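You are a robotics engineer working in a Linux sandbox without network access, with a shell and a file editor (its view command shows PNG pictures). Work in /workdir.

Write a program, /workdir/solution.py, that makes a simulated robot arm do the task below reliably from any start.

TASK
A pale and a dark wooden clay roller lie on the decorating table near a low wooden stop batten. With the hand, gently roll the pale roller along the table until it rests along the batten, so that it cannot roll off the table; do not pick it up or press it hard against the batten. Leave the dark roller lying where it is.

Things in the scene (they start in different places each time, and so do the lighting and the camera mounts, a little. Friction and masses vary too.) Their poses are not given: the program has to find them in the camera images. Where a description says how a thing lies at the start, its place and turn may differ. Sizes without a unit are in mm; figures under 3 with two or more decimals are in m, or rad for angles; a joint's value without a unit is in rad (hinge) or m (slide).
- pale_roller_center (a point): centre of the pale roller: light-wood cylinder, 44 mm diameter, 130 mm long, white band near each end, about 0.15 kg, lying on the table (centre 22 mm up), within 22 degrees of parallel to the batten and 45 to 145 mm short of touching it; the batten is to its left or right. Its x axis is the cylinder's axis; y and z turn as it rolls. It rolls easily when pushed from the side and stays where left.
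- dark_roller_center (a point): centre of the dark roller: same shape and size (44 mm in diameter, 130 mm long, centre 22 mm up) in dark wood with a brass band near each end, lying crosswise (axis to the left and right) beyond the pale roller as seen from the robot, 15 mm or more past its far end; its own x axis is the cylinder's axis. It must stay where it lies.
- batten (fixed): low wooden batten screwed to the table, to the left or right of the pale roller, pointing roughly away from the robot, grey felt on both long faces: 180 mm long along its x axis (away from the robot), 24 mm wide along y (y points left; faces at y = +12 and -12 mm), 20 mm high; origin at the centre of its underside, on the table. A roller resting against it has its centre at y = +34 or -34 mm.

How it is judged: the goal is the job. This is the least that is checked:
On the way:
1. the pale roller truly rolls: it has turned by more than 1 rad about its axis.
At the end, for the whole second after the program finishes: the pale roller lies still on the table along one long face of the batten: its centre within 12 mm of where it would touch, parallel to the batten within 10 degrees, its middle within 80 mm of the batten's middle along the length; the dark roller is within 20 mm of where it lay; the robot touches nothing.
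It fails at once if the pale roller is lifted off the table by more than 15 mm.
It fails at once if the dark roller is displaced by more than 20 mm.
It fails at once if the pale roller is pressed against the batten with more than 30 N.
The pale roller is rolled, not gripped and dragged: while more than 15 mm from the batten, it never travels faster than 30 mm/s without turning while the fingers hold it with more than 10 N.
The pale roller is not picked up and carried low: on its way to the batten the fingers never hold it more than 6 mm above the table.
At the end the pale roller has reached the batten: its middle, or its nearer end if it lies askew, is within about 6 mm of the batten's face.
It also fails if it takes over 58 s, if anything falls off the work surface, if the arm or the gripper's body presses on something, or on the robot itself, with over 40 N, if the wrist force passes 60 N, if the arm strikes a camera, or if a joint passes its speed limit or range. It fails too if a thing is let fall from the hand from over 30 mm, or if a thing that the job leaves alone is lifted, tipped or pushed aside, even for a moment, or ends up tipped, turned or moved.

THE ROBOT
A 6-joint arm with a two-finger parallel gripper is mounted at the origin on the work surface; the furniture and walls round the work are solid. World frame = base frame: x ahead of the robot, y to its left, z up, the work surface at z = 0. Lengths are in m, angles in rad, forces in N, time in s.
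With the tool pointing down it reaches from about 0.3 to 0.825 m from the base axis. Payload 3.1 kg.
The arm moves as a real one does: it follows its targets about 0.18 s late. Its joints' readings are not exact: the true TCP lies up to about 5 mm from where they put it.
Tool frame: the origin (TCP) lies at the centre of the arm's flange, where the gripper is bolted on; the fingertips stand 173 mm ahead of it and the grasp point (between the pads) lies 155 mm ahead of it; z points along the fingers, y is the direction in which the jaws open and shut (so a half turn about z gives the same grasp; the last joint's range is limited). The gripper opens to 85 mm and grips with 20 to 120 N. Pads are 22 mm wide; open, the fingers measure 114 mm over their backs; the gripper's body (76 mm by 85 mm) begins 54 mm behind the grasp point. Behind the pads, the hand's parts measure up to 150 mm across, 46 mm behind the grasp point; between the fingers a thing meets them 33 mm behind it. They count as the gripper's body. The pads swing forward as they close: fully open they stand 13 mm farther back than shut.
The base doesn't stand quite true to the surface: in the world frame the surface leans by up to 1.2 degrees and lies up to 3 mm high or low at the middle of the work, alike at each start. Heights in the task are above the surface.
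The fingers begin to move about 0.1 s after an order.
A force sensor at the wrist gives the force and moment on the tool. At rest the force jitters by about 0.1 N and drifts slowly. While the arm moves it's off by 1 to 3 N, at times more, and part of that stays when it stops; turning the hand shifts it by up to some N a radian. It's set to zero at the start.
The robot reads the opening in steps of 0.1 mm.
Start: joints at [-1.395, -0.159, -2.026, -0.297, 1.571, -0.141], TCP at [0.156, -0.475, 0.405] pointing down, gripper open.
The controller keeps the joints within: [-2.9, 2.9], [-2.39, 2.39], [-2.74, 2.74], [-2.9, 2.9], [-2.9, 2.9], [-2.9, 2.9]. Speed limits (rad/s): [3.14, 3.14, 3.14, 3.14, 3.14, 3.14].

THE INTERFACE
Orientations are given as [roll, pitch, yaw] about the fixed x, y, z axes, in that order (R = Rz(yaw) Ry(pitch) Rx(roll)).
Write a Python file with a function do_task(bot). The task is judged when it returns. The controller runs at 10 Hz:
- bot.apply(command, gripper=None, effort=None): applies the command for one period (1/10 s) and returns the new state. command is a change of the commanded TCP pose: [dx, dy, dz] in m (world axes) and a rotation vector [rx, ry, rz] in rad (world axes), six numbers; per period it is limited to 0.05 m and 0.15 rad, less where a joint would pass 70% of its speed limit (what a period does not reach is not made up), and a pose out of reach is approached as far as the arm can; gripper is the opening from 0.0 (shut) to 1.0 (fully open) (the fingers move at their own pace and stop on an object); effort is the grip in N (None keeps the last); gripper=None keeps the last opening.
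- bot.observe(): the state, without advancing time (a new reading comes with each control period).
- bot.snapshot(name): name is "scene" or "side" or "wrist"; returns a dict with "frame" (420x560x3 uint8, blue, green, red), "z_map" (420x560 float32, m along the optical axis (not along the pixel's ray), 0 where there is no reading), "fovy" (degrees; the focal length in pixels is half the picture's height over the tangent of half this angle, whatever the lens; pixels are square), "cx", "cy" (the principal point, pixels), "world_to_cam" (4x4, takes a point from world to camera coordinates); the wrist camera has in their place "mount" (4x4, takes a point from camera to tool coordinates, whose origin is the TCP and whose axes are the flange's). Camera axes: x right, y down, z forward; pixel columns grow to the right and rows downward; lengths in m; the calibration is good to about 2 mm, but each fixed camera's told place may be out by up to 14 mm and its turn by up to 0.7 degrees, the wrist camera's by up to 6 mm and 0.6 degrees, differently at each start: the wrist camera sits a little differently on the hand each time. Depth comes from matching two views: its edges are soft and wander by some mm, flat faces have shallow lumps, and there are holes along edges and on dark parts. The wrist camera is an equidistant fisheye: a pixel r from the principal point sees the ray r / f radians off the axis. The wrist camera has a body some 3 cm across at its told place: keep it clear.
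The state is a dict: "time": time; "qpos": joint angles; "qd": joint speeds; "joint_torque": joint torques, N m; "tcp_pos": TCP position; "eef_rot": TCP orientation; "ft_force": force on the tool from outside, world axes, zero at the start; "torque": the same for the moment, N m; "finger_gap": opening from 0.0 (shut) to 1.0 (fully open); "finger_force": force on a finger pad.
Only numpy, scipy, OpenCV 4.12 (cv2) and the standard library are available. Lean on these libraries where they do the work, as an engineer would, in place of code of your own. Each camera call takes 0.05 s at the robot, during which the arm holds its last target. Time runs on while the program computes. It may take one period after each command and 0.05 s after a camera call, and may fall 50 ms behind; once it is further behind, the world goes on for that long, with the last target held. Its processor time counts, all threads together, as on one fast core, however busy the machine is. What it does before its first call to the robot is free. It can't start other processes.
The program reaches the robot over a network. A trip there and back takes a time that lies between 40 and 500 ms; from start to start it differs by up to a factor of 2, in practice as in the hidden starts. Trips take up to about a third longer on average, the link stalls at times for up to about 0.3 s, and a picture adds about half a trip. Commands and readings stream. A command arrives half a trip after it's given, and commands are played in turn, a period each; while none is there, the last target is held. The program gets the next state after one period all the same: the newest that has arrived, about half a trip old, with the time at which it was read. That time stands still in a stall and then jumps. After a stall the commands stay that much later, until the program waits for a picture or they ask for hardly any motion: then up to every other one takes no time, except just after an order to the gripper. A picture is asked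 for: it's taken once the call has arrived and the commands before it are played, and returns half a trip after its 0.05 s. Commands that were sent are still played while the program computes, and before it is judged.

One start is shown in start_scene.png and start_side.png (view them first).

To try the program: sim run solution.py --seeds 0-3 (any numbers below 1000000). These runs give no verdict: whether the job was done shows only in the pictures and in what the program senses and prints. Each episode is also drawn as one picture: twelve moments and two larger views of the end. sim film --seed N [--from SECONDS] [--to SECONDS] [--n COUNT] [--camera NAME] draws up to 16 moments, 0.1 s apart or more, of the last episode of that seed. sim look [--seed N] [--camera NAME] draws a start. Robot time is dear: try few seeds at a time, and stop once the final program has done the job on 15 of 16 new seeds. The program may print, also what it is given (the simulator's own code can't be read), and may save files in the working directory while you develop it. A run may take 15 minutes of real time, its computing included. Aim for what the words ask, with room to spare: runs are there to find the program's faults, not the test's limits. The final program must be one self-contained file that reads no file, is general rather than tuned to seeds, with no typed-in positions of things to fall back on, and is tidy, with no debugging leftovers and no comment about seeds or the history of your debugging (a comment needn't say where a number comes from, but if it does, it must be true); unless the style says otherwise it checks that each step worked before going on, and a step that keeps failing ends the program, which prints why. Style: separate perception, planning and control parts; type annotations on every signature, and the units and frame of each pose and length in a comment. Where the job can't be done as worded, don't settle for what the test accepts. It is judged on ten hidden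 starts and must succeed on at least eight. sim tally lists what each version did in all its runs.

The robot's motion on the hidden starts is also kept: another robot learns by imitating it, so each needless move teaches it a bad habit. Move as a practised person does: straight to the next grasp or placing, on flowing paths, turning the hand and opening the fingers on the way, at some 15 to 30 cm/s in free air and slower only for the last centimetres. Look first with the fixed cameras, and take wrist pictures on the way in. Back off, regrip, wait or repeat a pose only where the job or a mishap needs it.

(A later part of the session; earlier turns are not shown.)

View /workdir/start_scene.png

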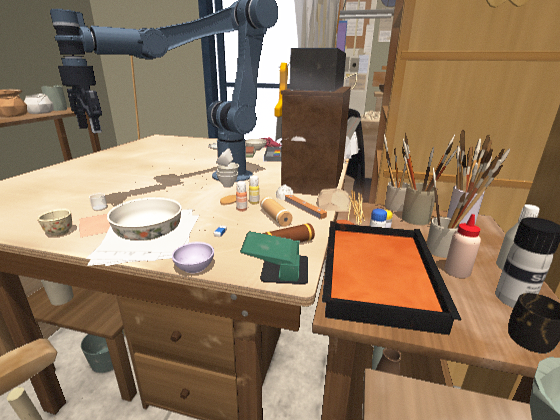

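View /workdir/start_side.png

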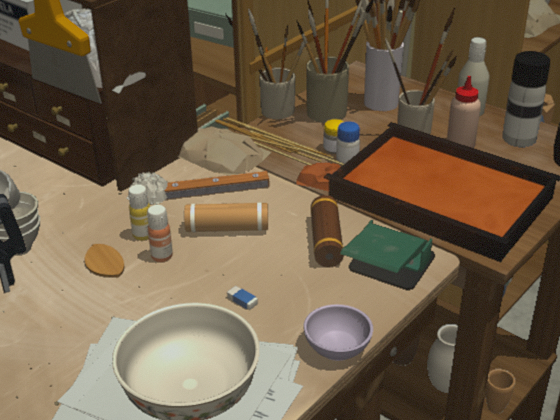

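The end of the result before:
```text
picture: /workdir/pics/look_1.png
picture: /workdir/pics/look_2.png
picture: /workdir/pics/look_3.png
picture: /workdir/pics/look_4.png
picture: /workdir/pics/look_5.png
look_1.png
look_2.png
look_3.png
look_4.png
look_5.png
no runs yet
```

```bash
cd /workdir; python3 -c "
import cv2,numpy as np
im=[cv2.imread(f'pics/look_{i}.png') for i in range(1,6)]
print([i.shape for i in im])
im.append(im[0]*0)
cv2.imwrite('m.png',np.vstack([np.hstack(im[:3]),np.hstack(im[3:])]))"
```

View /workdir/m.png

```text
[(420, 560, 3), (420, 560, 3), (420, 560, 3), (420, 560, 3), (420, 560, 3)]
```

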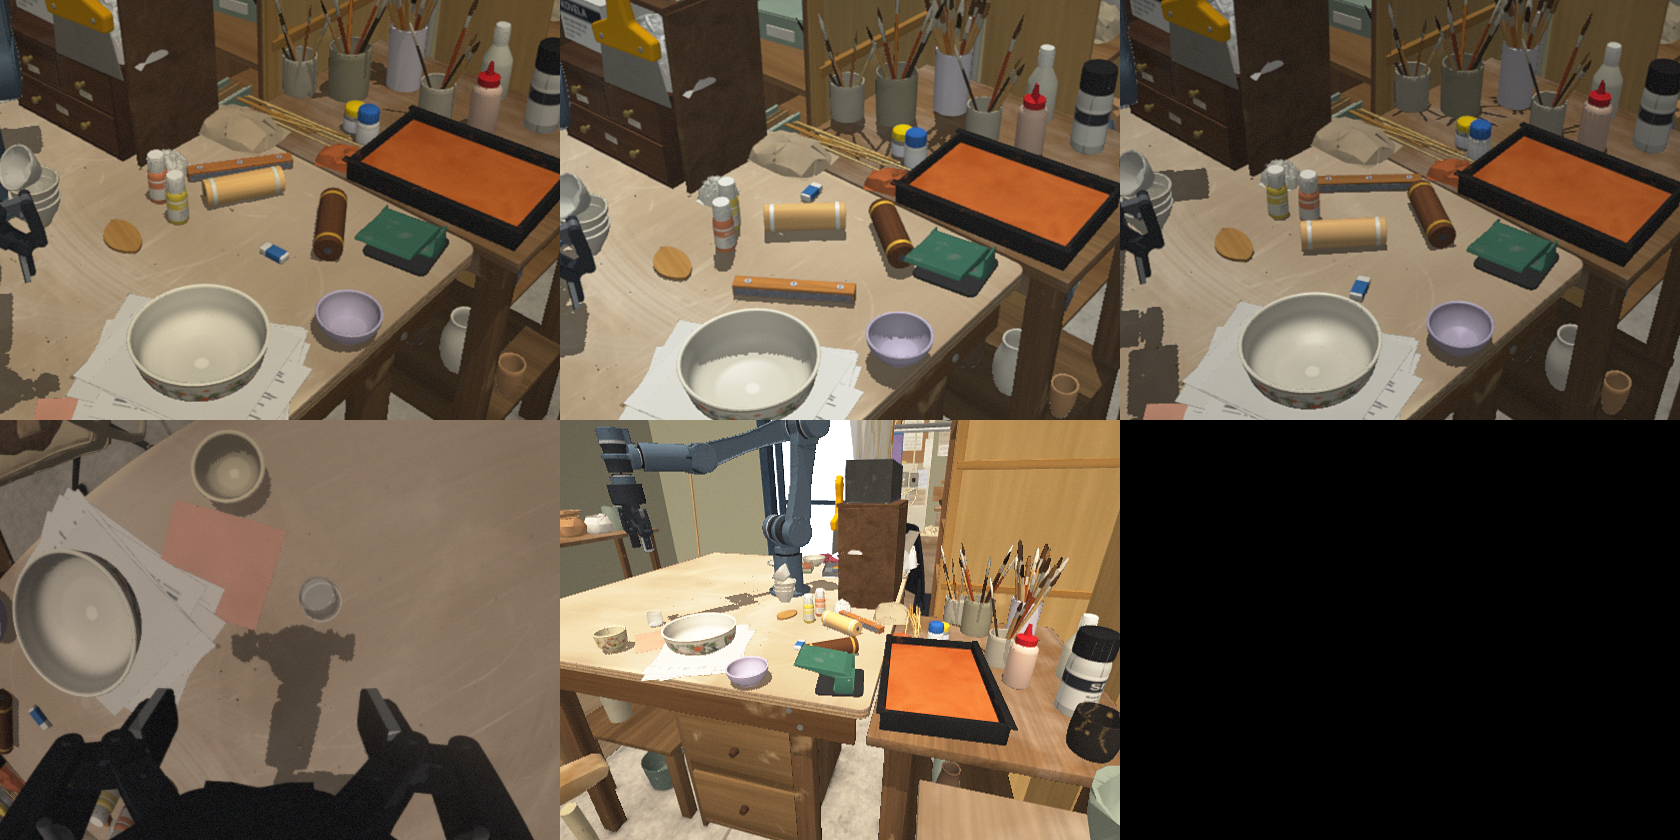

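```bash
cd /workdir; mkdir -p data; cat > grab.py <<'E'
import pickle,os,numpy as np
def do_task(bot):
    d={'state':bot.observe()}
    for n in ('side','scene','wrist'):
        d[n]=bot.snapshot(n); print(n,bot.observe()['time'])
    k=len(os.listdir('data'))
    import hashlib
    h=hashlib.md5(d['side']['frame'].tobytes()).hexdigest()[:6]
    print(h)
    pickle.dump(d,open(f'data/s_{h}.pkl','wb'))
E
time sim run grab.py --seeds 0-11; ls data
```

```text
seed 0: ran (2.73 s)
  peaks (forces smoothed over 0.04 s; joint_speed as a share of its limit): {'wrist_N': 1.14, 'joint_speed': 0.01}
  printed:
    side 0.3167
    scene 0.7833
    wrist 1.2917
    53a349
seed 1: ran (2.49 s)
  peaks (forces smoothed over 0.04 s; joint_speed as a share of its limit): {'wrist_N': 1.14, 'joint_speed': 0.01}
  printed:
    side 0.2667
    scene 0.675
    wrist 1.0583
    6063d1
seed 2: ran (3.26 s)
  peaks (forces smoothed over 0.04 s; joint_speed as a share of its limit): {'wrist_N': 1.14, 'joint_speed': 0.01}
  printed:
    side 0.4417
    scene 1.0833
    wrist 1.7417
    ba83b0
seed 3: ran (2.91 s)
  peaks (forces smoothed over 0.04 s; joint_speed as a share of its limit): {'wrist_N': 1.14, 'joint_speed': 0.01}
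  printed:
    side 0.3583
    scene 0.95
    wrist 1.4667
    448472
seed 4: ran (2.71 s)
  peaks (forces smoothed over 0.04 s; joint_speed as a share of its limit): {'wrist_N': 1.14, 'joint_speed': 0.01}
  printed:
    side 0.3583
    scene 0.8333
    wrist 1.275
    a39bf8
seed 5: ran (2.87 s)
  peaks (forces smoothed over 0.04 s; joint_speed as a share of its limit): {'wrist_N': 1.14, 'joint_speed': 0.01}
  printed:
    side 0.4583
    scene 0.95
    wrist 1.4333
    7c07d3
seed 6: ran (2.7 s)
  peaks (forces smoothed over 0.04 s; joint_speed as a share of its limit): {'wrist_N': 1.14, 'joint_speed': 0.01}
  printed:
    side 0.2833
    scene 0.675
    wrist 1.2833
    6b8369
seed 7: ran (2.83 s)
  peaks (forces smoothed over 0.04 s; joint_speed as a share of its limit): {'wrist_N': 1.14, 'joint_speed': 0.01}
  printed:
    side 0.375
    scene 0.9167
    wrist 1.275
    ae566c
seed 8: ran (3.32 s)
  peaks (forces smoothed over 0.04 s; joint_speed as a share of its limit): {'wrist_N': 1.14, 'joint_speed': 0.01}
  printed:
    side 0.5083
    scene 1.1833
    wrist 1.8167
    947610
seed 9: ran (2.92 s)
  peaks (forces smoothed over 0.04 s; joint_speed as a share of its limit): {'wrist_N': 1.14, 'joint_speed': 0.01}
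  printed:
    side 0.4167
    scene 0.9417
    wrist 1.45
    0fdb47
seed 10: ran (3.17 s)
  peaks (forces smoothed over 0.04 s; joint_speed as a share of its limit): {'wrist_N': 1.14, 'joint_speed': 0.01}
  printed:
    side 0.4
    scene 0.9083
    wrist 1.675
    dec649
seed 11: ran (3.04 s)
  peaks (forces smoothed over 0.04 s; joint_speed as a share of its limit): {'wrist_N': 1.14, 'joint_speed': 0.01}
  printed:
    side 0.425
    scene 1.0167
    wrist 1.5833
    c9553d
12 run
s_0fdb47.pkl
s_448472.pkl
s_53a349.pkl
s_6063d1.pkl
s_6b8369.pkl
s_7c07d3.pkl
s_947610.pkl
s_a39bf8.pkl
s_ae566c.pkl
s_ba83b0.pkl
s_c9553d.pkl
s_dec649.pkl

real	1m5.382s
user	0m0.054s
sys	0m0.035s
```

```bash
cd /workdir; i=0; for h in 53a349 6063d1 ba83b0 448472 a39bf8 7c07d3 6b8369 ae566c 947610 0fdb47 dec649 c9553d; do mv data/s_$h.pkl data/s$i.pkl; i=$((i+1)); done
cat > v1.py <<'E'
import pickle,numpy as np,cv2
np.set_printoptions(precision=4,suppress=True)
def cloud(s):
    z=s['z_map'];h,w=z.shape;f=h/2/np.tan(np.radians(s['fovy'])/2)
    u,v=np.meshgrid(np.arange(w),np.arange(h))
    P=np.stack([(u-s['cx'])/f*z,(v-s['cy'])/f*z,z],-1)
    T=np.linalg.inv(s['world_to_cam'])
    return P@T[:3,:3].T+T[:3,3]
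ims=[];hs=[]
for i in range(12):
    d=pickle.load(open(f'data/s{i}.pkl','rb'))
    if i<2:
        print(d['state'])
        for n in ('side','scene','wrist'):
            s=d[n];print(n,s['fovy'],s['cx'],s['cy'],s.keys());print(np.linalg.inv(s['world_to_cam']) if n!='wrist' else s['mount'])
    s=d['side'];P=cloud(s)
    ims.append(s['frame'][100:350,80:480])
    hh=cv2.applyColorMap(np.clip((P[...,2]+.02)/.1*255,0,255).astype(np.uint8),cv2.COLORMAP_TURBO);hh[s['z_map']==0]=0
    hs.append(hh[100:350,80:480])
g=lambda im:np.vstack([np.hstack(im[k:k+4]) for k in (0,4,8)])
cv2.imwrite('m.png',np.vstack([g(ims),g(hs)]))
E
python3 v1.py
```

View /workdir/m.png

```text
{'time': 0.0, 'qpos': array([-1.3927, -0.1532, -2.0328, -0.2893,  1.5731, -0.141 ]), 'qd': array([ 0.0023,  0.0257, -0.0255,  0.0151, -0.0007, -0.    ]), 'joint_torque': array([ -0.0019, -14.0178,  18.1744,  -4.4918,  -0.0112,   0.0194]), 'tcp_pos': array([ 0.1569, -0.4741,  0.3969]), 'eef_rot': array([-3.1366,  0.019 , -1.2517]), 'ft_force': array([0., 0., 0.]), 'torque': array([-0.    , -0.0004,  0.0002]), 'finger_force': 0.0, 'finger_gap': 1.0002576112412178}
side 27.54678542760154 274.89995550313057 208.19171211758302 dict_keys(['frame', 'z_map', 'fovy', 'cx', 'cy', 'world_to_cam'])
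[[ 0.9977 -0.053   0.0425  0.4186]
 [-0.0655 -0.5854  0.8081 -1.1389]
 [-0.018  -0.809  -0.5875  0.8139]
 [ 0.      0.      0.      1.    ]]
scene 66.48574536335151 279.5653877212464 209.21484897882092 dict_keys(['frame', 'z_map', 'fovy', 'cx', 'cy', 'world_to_cam'])
[[ 0.4937  0.3252 -0.8065  1.1621]
 [ 0.8694 -0.2078  0.4484 -0.4744]
 [-0.0218 -0.9225 -0.3853  0.3905]
 [ 0.      0.      0.      1.    ]]
wrist 65.70646984690485 279.2913485254509 208.03373340867026 dict_keys(['frame', 'z_map', 'fovy', 'cx', 'cy', 'mount'])
[[-0.0002 -0.9565 -0.2917  0.0741]
 [ 1.     -0.0003  0.0004  0.0028]
 [-0.0005 -0.2917  0.9565  0.0308]
 [ 0.      0.      0.      1.    ]]
{'time': 0.0, 'qpos': array([-1.3927, -0.1532, -2.0328, -0.2893,  1.5731, -0.141 ]), 'qd': array([ 0.0015,  0.0263, -0.0253,  0.0156,  0.0017,  0.0011]), 'joint_torque': array([  0.0087, -14.0818,  18.1986,  -4.4846,   0.0428,   0.0453]), 'tcp_pos': array([ 0.1569, -0.4741,  0.3969]), 'eef_rot': array([-3.1366,  0.019 , -1.2517]), 'ft_force': array([0., 0., 0.]), 'torque': array([0.0045, 0.003 , 0.0017]), 'finger_force': 0.0, 'finger_gap': 1.0002576112412178}
side 27.54678542760154 274.89995550313057 208.19171211758302 dict_keys(['frame', 'z_map', 'fovy', 'cx', 'cy', 'world_to_cam'])
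[[ 0.9989 -0.0334  0.0343  0.4363]
 [-0.0476 -0.6152  0.7869 -1.1346]
 [-0.0052 -0.7876 -0.6161  0.8382]
 [ 0.      0.      0.      1.    ]]
scene 66.48574536335151 279.5653877212464 209.21484897882092 dict_keys(['frame', 'z_map', 'fovy', 'cx', 'cy', 'world_to_cam'])
[[ 0.5003  0.3595 -0.7877  1.1818]
 [ 0.8658 -0.2046  0.4566 -0.4537]
 [ 0.003  -0.9105 -0.4136  0.3855]
 [ 0.      0.      0.      1.    ]]
wrist 65.70646984690485 279.2913485254509 208.03373340867026 dict_keys(['frame', 'z_map', 'fovy', 'cx', 'cy', 'mount'])
[[-0.0002 -0.9565 -0.2917  0.0741]
 [ 1.     -0.0003  0.0004  0.0028]
 [-0.0005 -0.2917  0.9565  0.0309]
 [ 0.      0.      0.      1.    ]]
```

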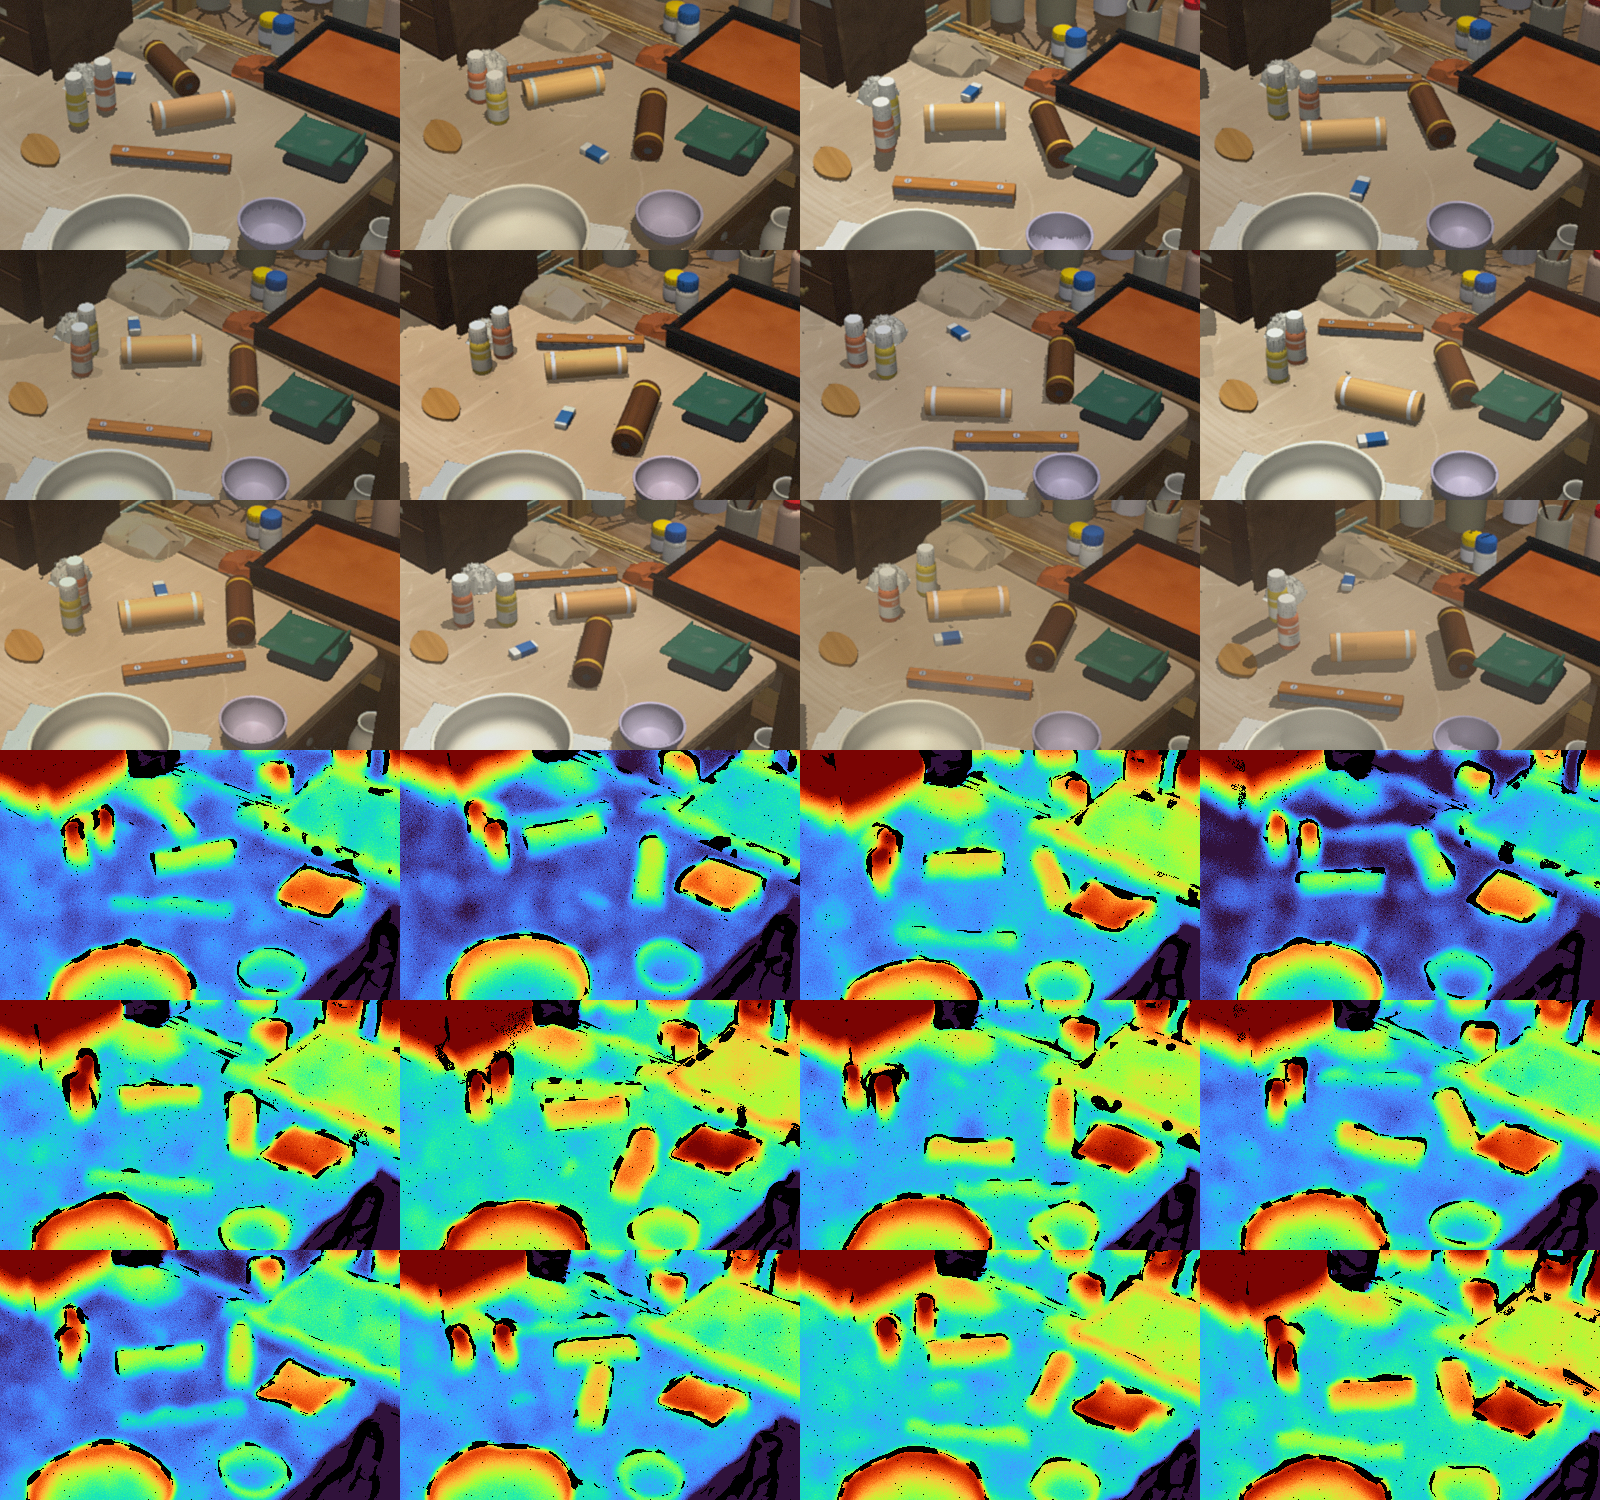

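```bash
cd /workdir; cat > v2.py <<'E'
import pickle,numpy as np,cv2
from v1 import cloud
ims=[]
for i in range(12):
    d=pickle.load(open(f'data/s{i}.pkl','rb'))
    s=d['side'];P=cloud(s)
    m=(s['z_map']>0)&(abs(P[...,2])<.03)&(P[...,0]>.2)&(P[...,0]<.7)&(P[...,1]<.1)
    Q=P[m];A=np.c_[Q[:,:2],np.ones(len(Q))];c=np.array([0,0,np.median(Q[:,2])])
    for t in (.01,.006,.004,.004):
        k=abs(A@c-Q[:,2])<t;c=np.linalg.lstsq(A[k],Q[k,2],rcond=None)[0]
    print(i,c,c@[.5,-.1,1])
    H=P[...,2]-P[...,0]*c[0]-P[...,1]*c[1]-c[2]
    im=np.zeros((500,500,3),np.uint8)
    ok=(s['z_map']>0)&(H>-.02)&(H<.3)
    Q=P[ok];C=s['frame'][ok];o=np.argsort(H[ok])
    for q,cc in zip(Q[o],C[o]):
        cv2.circle(im,(int((q[0]-.25)*1000),int((.2-q[1])*1000)),1,cc.tolist(),-1)
    for k in range(0,500,100):
        cv2.line(im,(k+50,0),(k+50,500),(0,255,0),1);cv2.line(im,(0,k),(500,k),(0,255,0),1)
    cv2.putText(im,str(i),(5,25),0,1,(255,255,255),2)
    ims.append(im)
cv2.imwrite('m.png',np.vstack([np.hstack(ims[k:k+4]) for k in (0,4,8)]))
E
python3 v2.py | tail -12
```

View /workdir/m.png

```text
0 [-0.0065 -0.0145 -0.0035] -0.005294166270081226
1 [ 0.0006 -0.0221 -0.012 ] -0.00947753277328237
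2 [ 0.0151 -0.0073 -0.0057] 0.002596105066191026
3 [ 0.0037 -0.0242 -0.0174] -0.013170679574333108
4 [ 0.003  -0.0115  0.0025] 0.0051239377742974945
5 [ 0.0059 -0.0094  0.0092] 0.013136593070832106
6 [ 0.0198 -0.0169 -0.0039] 0.007715979791680188
7 [ 0.0041 -0.0201 -0.0033] 0.0007294906742326222
8 [ 0.0072 -0.0253 -0.011 ] -0.004809522437091663
9 [-0.0014 -0.0083  0.0011] 0.0012067469504387957
10 [-0.0046 -0.0134  0.0103] 0.009338434806194536
11 [ 0.0103 -0.0152  0.0053] 0.011956456821427517
```

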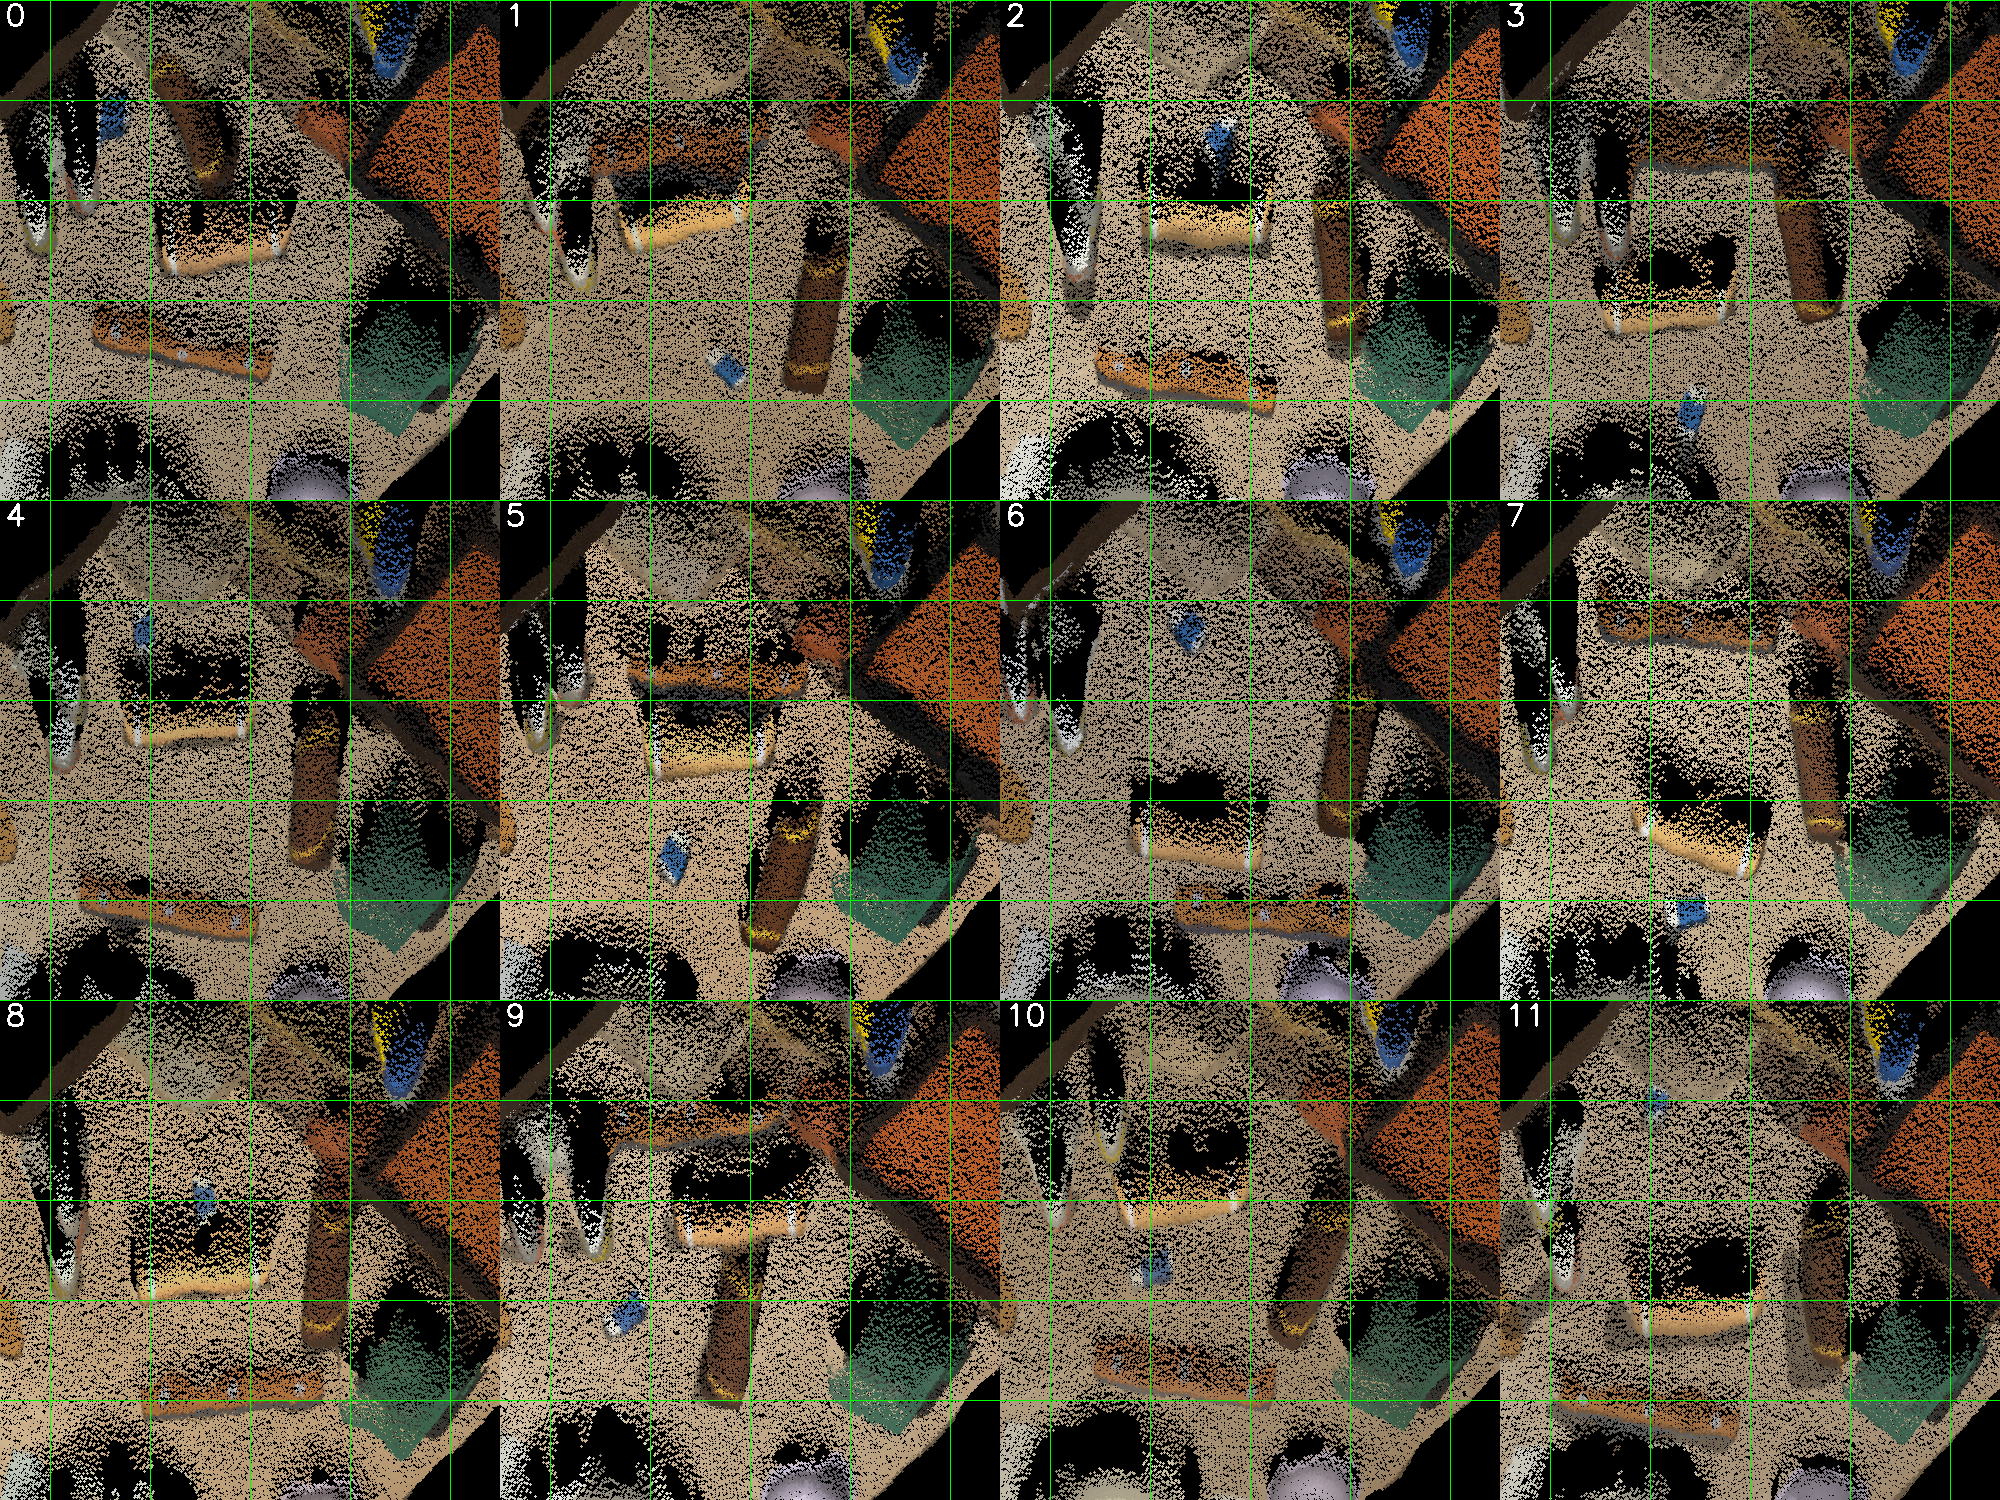

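```bash
cd /workdir; time (for s in $(seq 12 41); do sim look --seed $s --camera side; done) > looks.txt; python3 -c "
import cv2,numpy as np
fs=[l.split()[1] for l in open('looks.txt')]
im=[cv2.imread(f)[110:340,80:460].copy() for f in fs]
for k,i in enumerate(im): cv2.putText(i,str(k+12),(5,25),0,1,(255,255,255),2)
cv2.imwrite('m.png',np.vstack([np.hstack(im[k:k+5]) for k in range(0,30,5)]))"
```

View /workdir/m.png

```text

real	4m5.442s
user	0m1.945s
sys	0m0.849s
```

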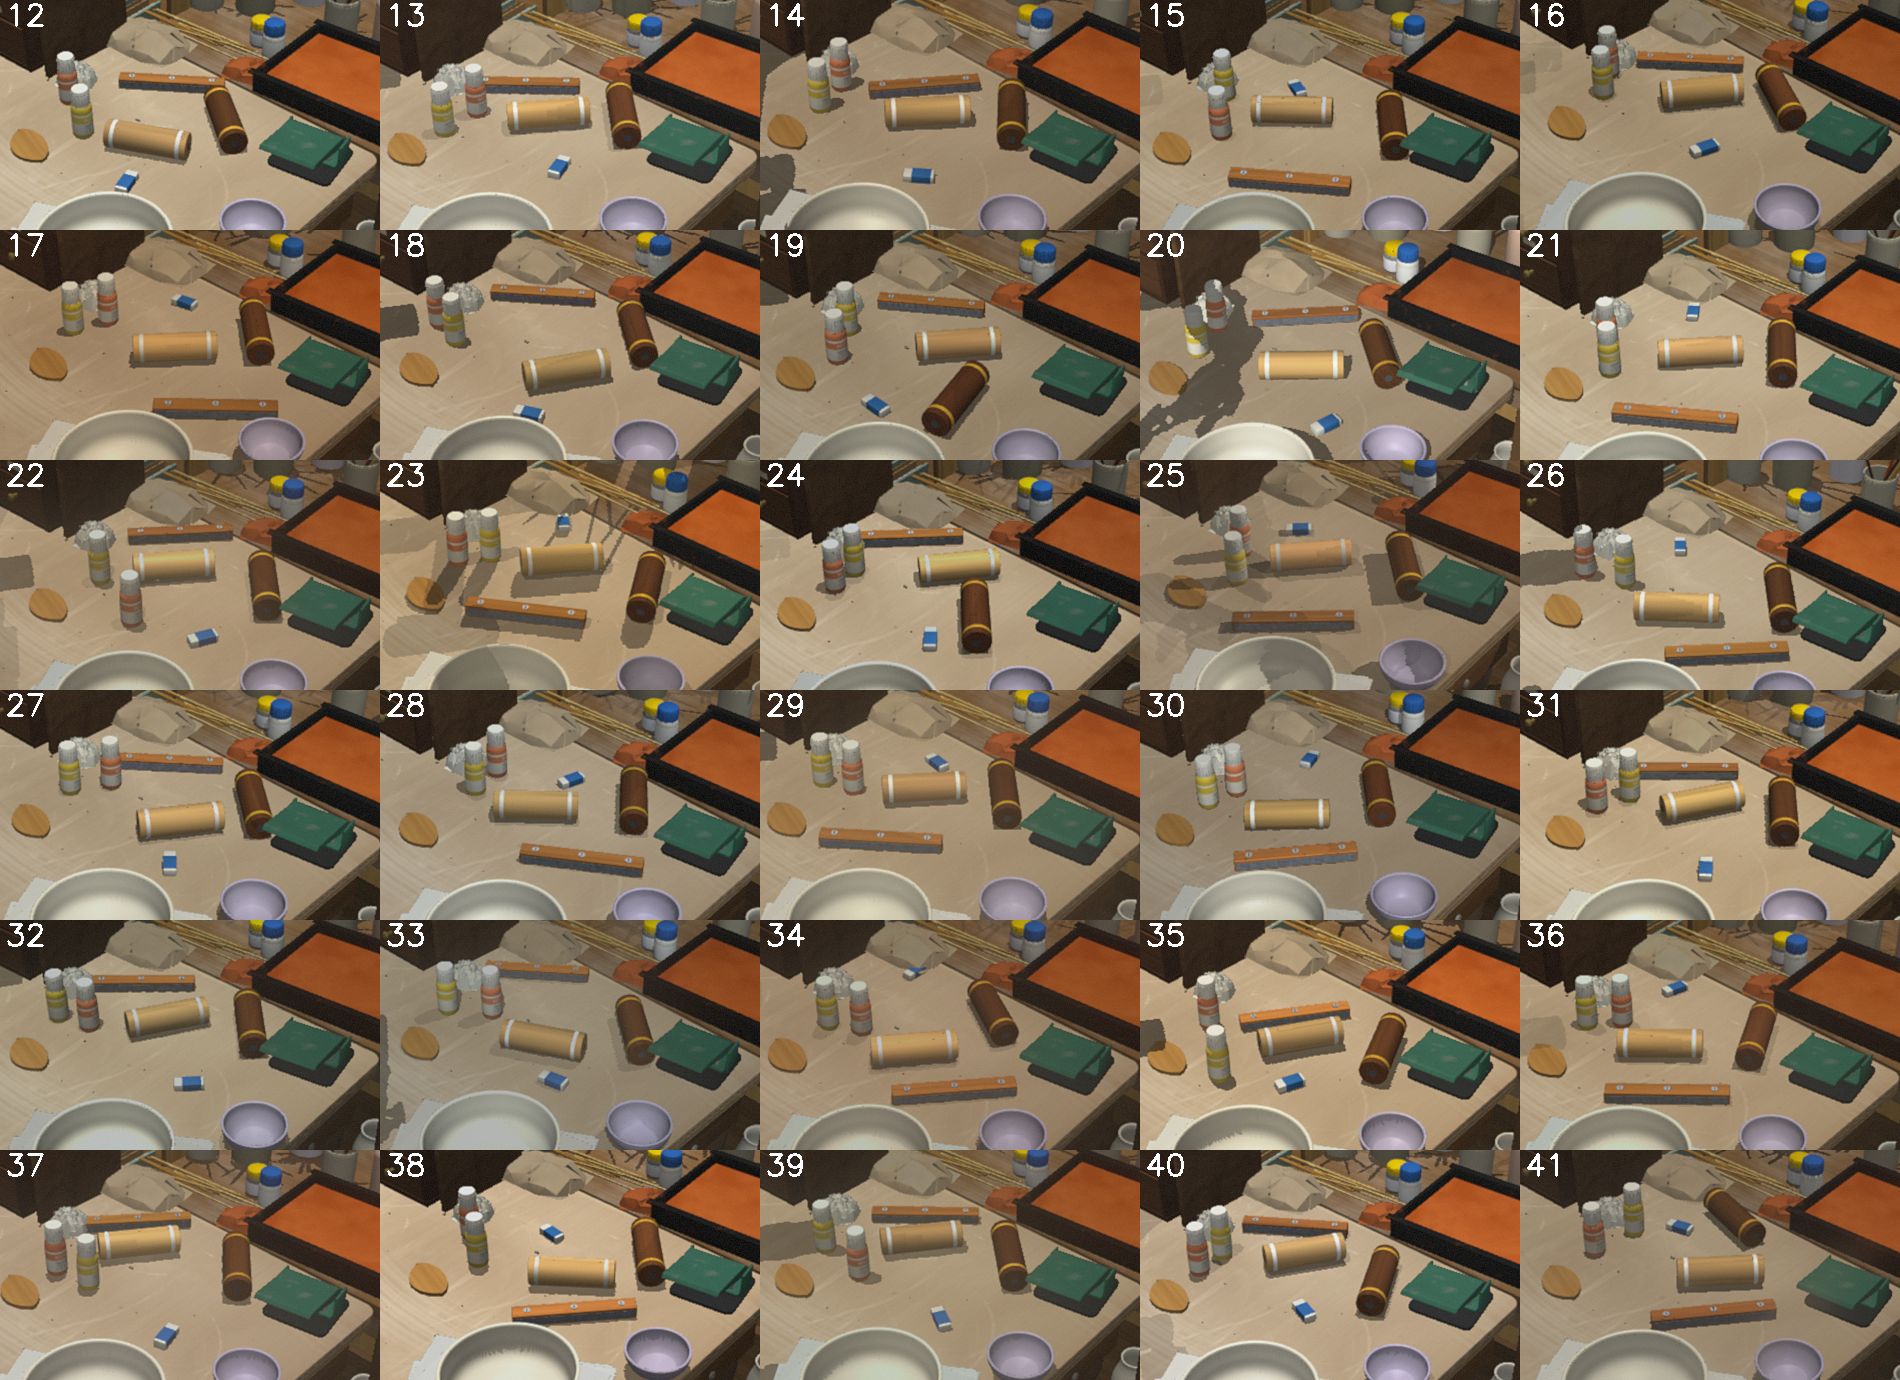

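```bash
cd /workdir; cat > v3.py <<'E'
import pickle,numpy as np,cv2
def cloud(s):
    z=s['z_map'];h,w=z.shape;f=h/2/np.tan(np.radians(s['fovy'])/2)
    u,v=np.meshgrid(np.arange(w),np.arange(h))
    P=np.stack([(u-s['cx'])/f*z,(v-s['cy'])/f*z,z],-1)
    T=np.linalg.inv(s['world_to_cam'])
    return P@T[:3,:3].T+T[:3,3]
rows=[]
for i in (0,1,3,5,9,10,11):
    d=pickle.load(open(f'data/s{i}.pkl','rb'))
    s=d['side'];P=cloud(s)
    m=(s['z_map']>0)&(abs(P[...,2])<.03)&(P[...,0]>.2)&(P[...,0]<.7)&(P[...,1]<.1)
    Q=P[m];A=np.c_[Q[:,:2],np.ones(len(Q))];c=np.array([0,0,np.median(Q[:,2])])
    for t in (.01,.006,.004,.004):
        k=abs(A@c-Q[:,2])<t;c=np.linalg.lstsq(A[k],Q[k,2],rcond=None)[0]
    H=P[...,2]-P[...,0]*c[0]-P[...,1]*c[1]-c[2]
    L=np.log(cv2.GaussianBlur(s['frame'].astype(np.float32),(0,0),.7)+2)
    tb=np.median(L[m&(abs(H)<.004)],0);print(np.exp(tb));L-=tb
    X,Y=np.meshgrid(np.arange(.25,.7,.001),np.arange(.15,-.25,-.001))
    W=np.stack([X,Y,c[0]*X+c[1]*Y+c[2]+.021],-1);T=s['world_to_cam'];C=W@T[:3,:3].T+T[:3,3]
    f=210/np.tan(np.radians(s['fovy'])/2)
    u=(C[...,0]/C[...,2]*f+s['cx']).astype('f');v=(C[...,1]/C[...,2]*f+s['cy']).astype('f')
    r=lambda a:cv2.remap(a,u,v,1)
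    cm=lambda a,lo,hi:cv2.applyColorMap(np.clip((r(a.astype('f'))-lo)/(hi-lo)*255,0,255).astype(np.uint8),cv2.COLORMAP_TURBO)
    rows.append(np.vstack([r(s['frame']),cm(L[...,1]-L[...,0],-.3,.7),cm(L[...,2]-L[...,1],-.3,.7),cm(L[...,2],-1,1),cm(H,-.01,.06)]))
cv2.imwrite('m.png',cv2.resize(np.hstack(rows),None,fx=.65,fy=.65,interpolation=cv2.INTER_AREA))
E
python3 v3.py
```

View /workdir/m.png

```text
[124.350464 150.68378  168.64857 ]
[113.582085 144.1363   166.91792 ]
[120.28209 146.63527 165.83073]
[130.36229 166.7997  193.4995 ]
[142.49327 174.44452 198.14085]
[114.41693 145.25195 167.70319]
[125.35922 152.75908 173.58406]
```

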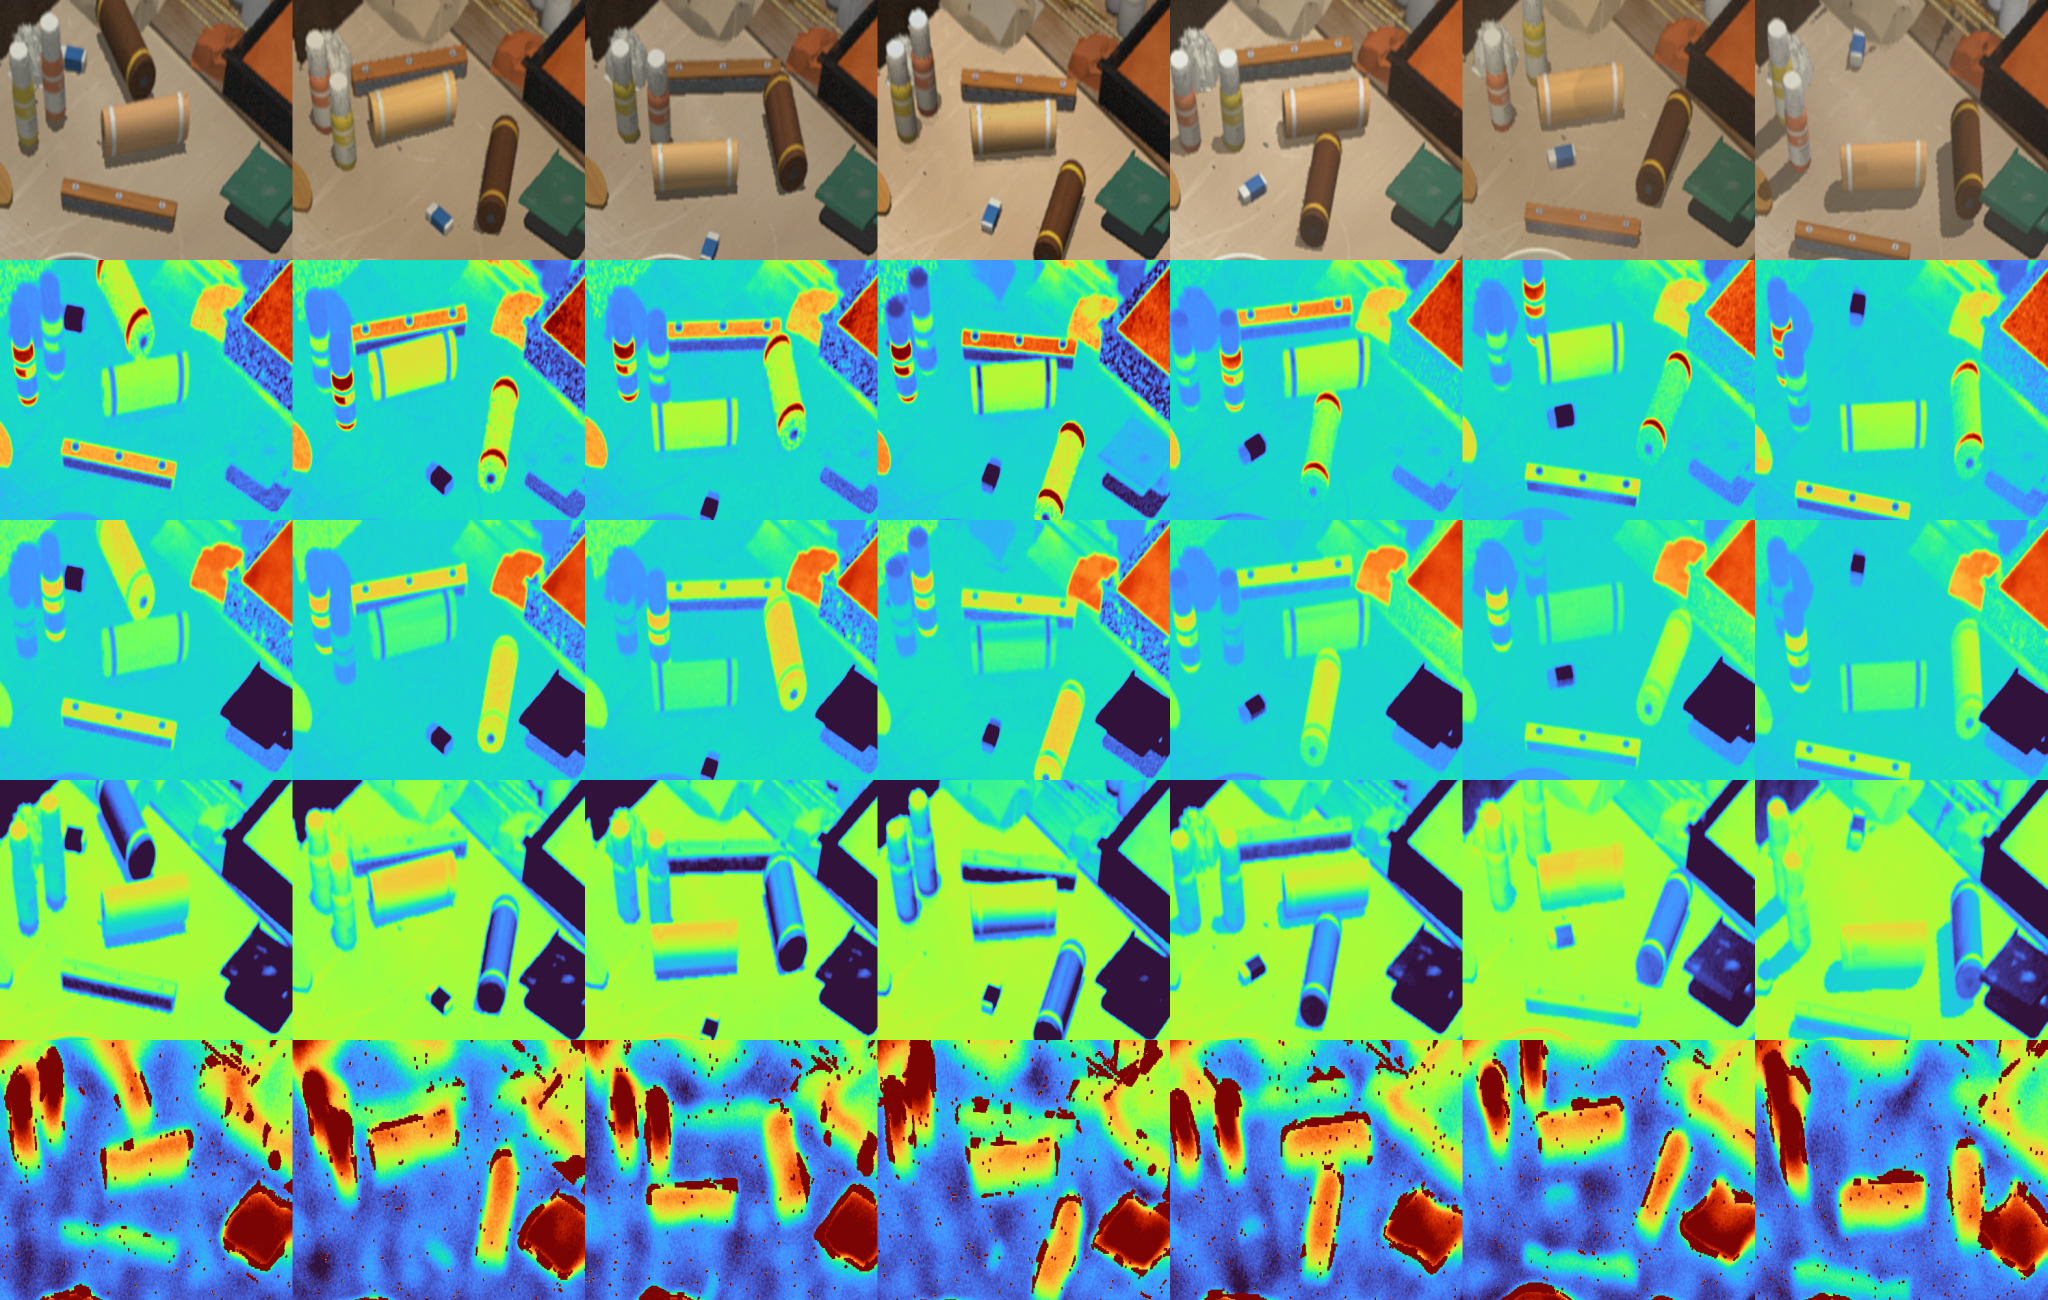

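```bash
cd /workdir; cat > v4.py <<'E'
import pickle,numpy as np,cv2
ims=[];zs=[]
for i in range(12):
    s=pickle.load(open(f'data/s{i}.pkl','rb'))['wrist']
    print(s['mount'][:3,3])
    ims.append(s['frame'][240:360,110:440]);z=s['z_map'][240:360,110:440]
    c=cv2.applyColorMap(np.clip((z-.08)/.12*255,0,255).astype(np.uint8),cv2.COLORMAP_TURBO);c[z==0]=0;zs.append(c)
g=lambda im:np.vstack([np.hstack(im[k:k+3]) for k in (0,3,6,9)])
cv2.imwrite('m.png',cv2.resize(np.vstack([g(ims),g(zs)]),None,fx=1.7,fy=1.7))
E
python3 v4.py
```

View /workdir/m.png

```text
[0.074115   0.00284751 0.03084718]
[0.07411486 0.00284708 0.03085123]
[0.07411907 0.00285017 0.03085435]
[0.07411654 0.00284853 0.03084996]
[0.07411322 0.00284574 0.03085157]
[0.07411938 0.00285062 0.03085188]
[0.07411514 0.00284732 0.03085096]
[0.07411299 0.0028452  0.0308556 ]
[0.07411951 0.0028504  0.03085566]
[0.07411593 0.00284807 0.03084949]
[0.07411505 0.00284746 0.03084831]
[0.07411676 0.00284803 0.03085766]
```

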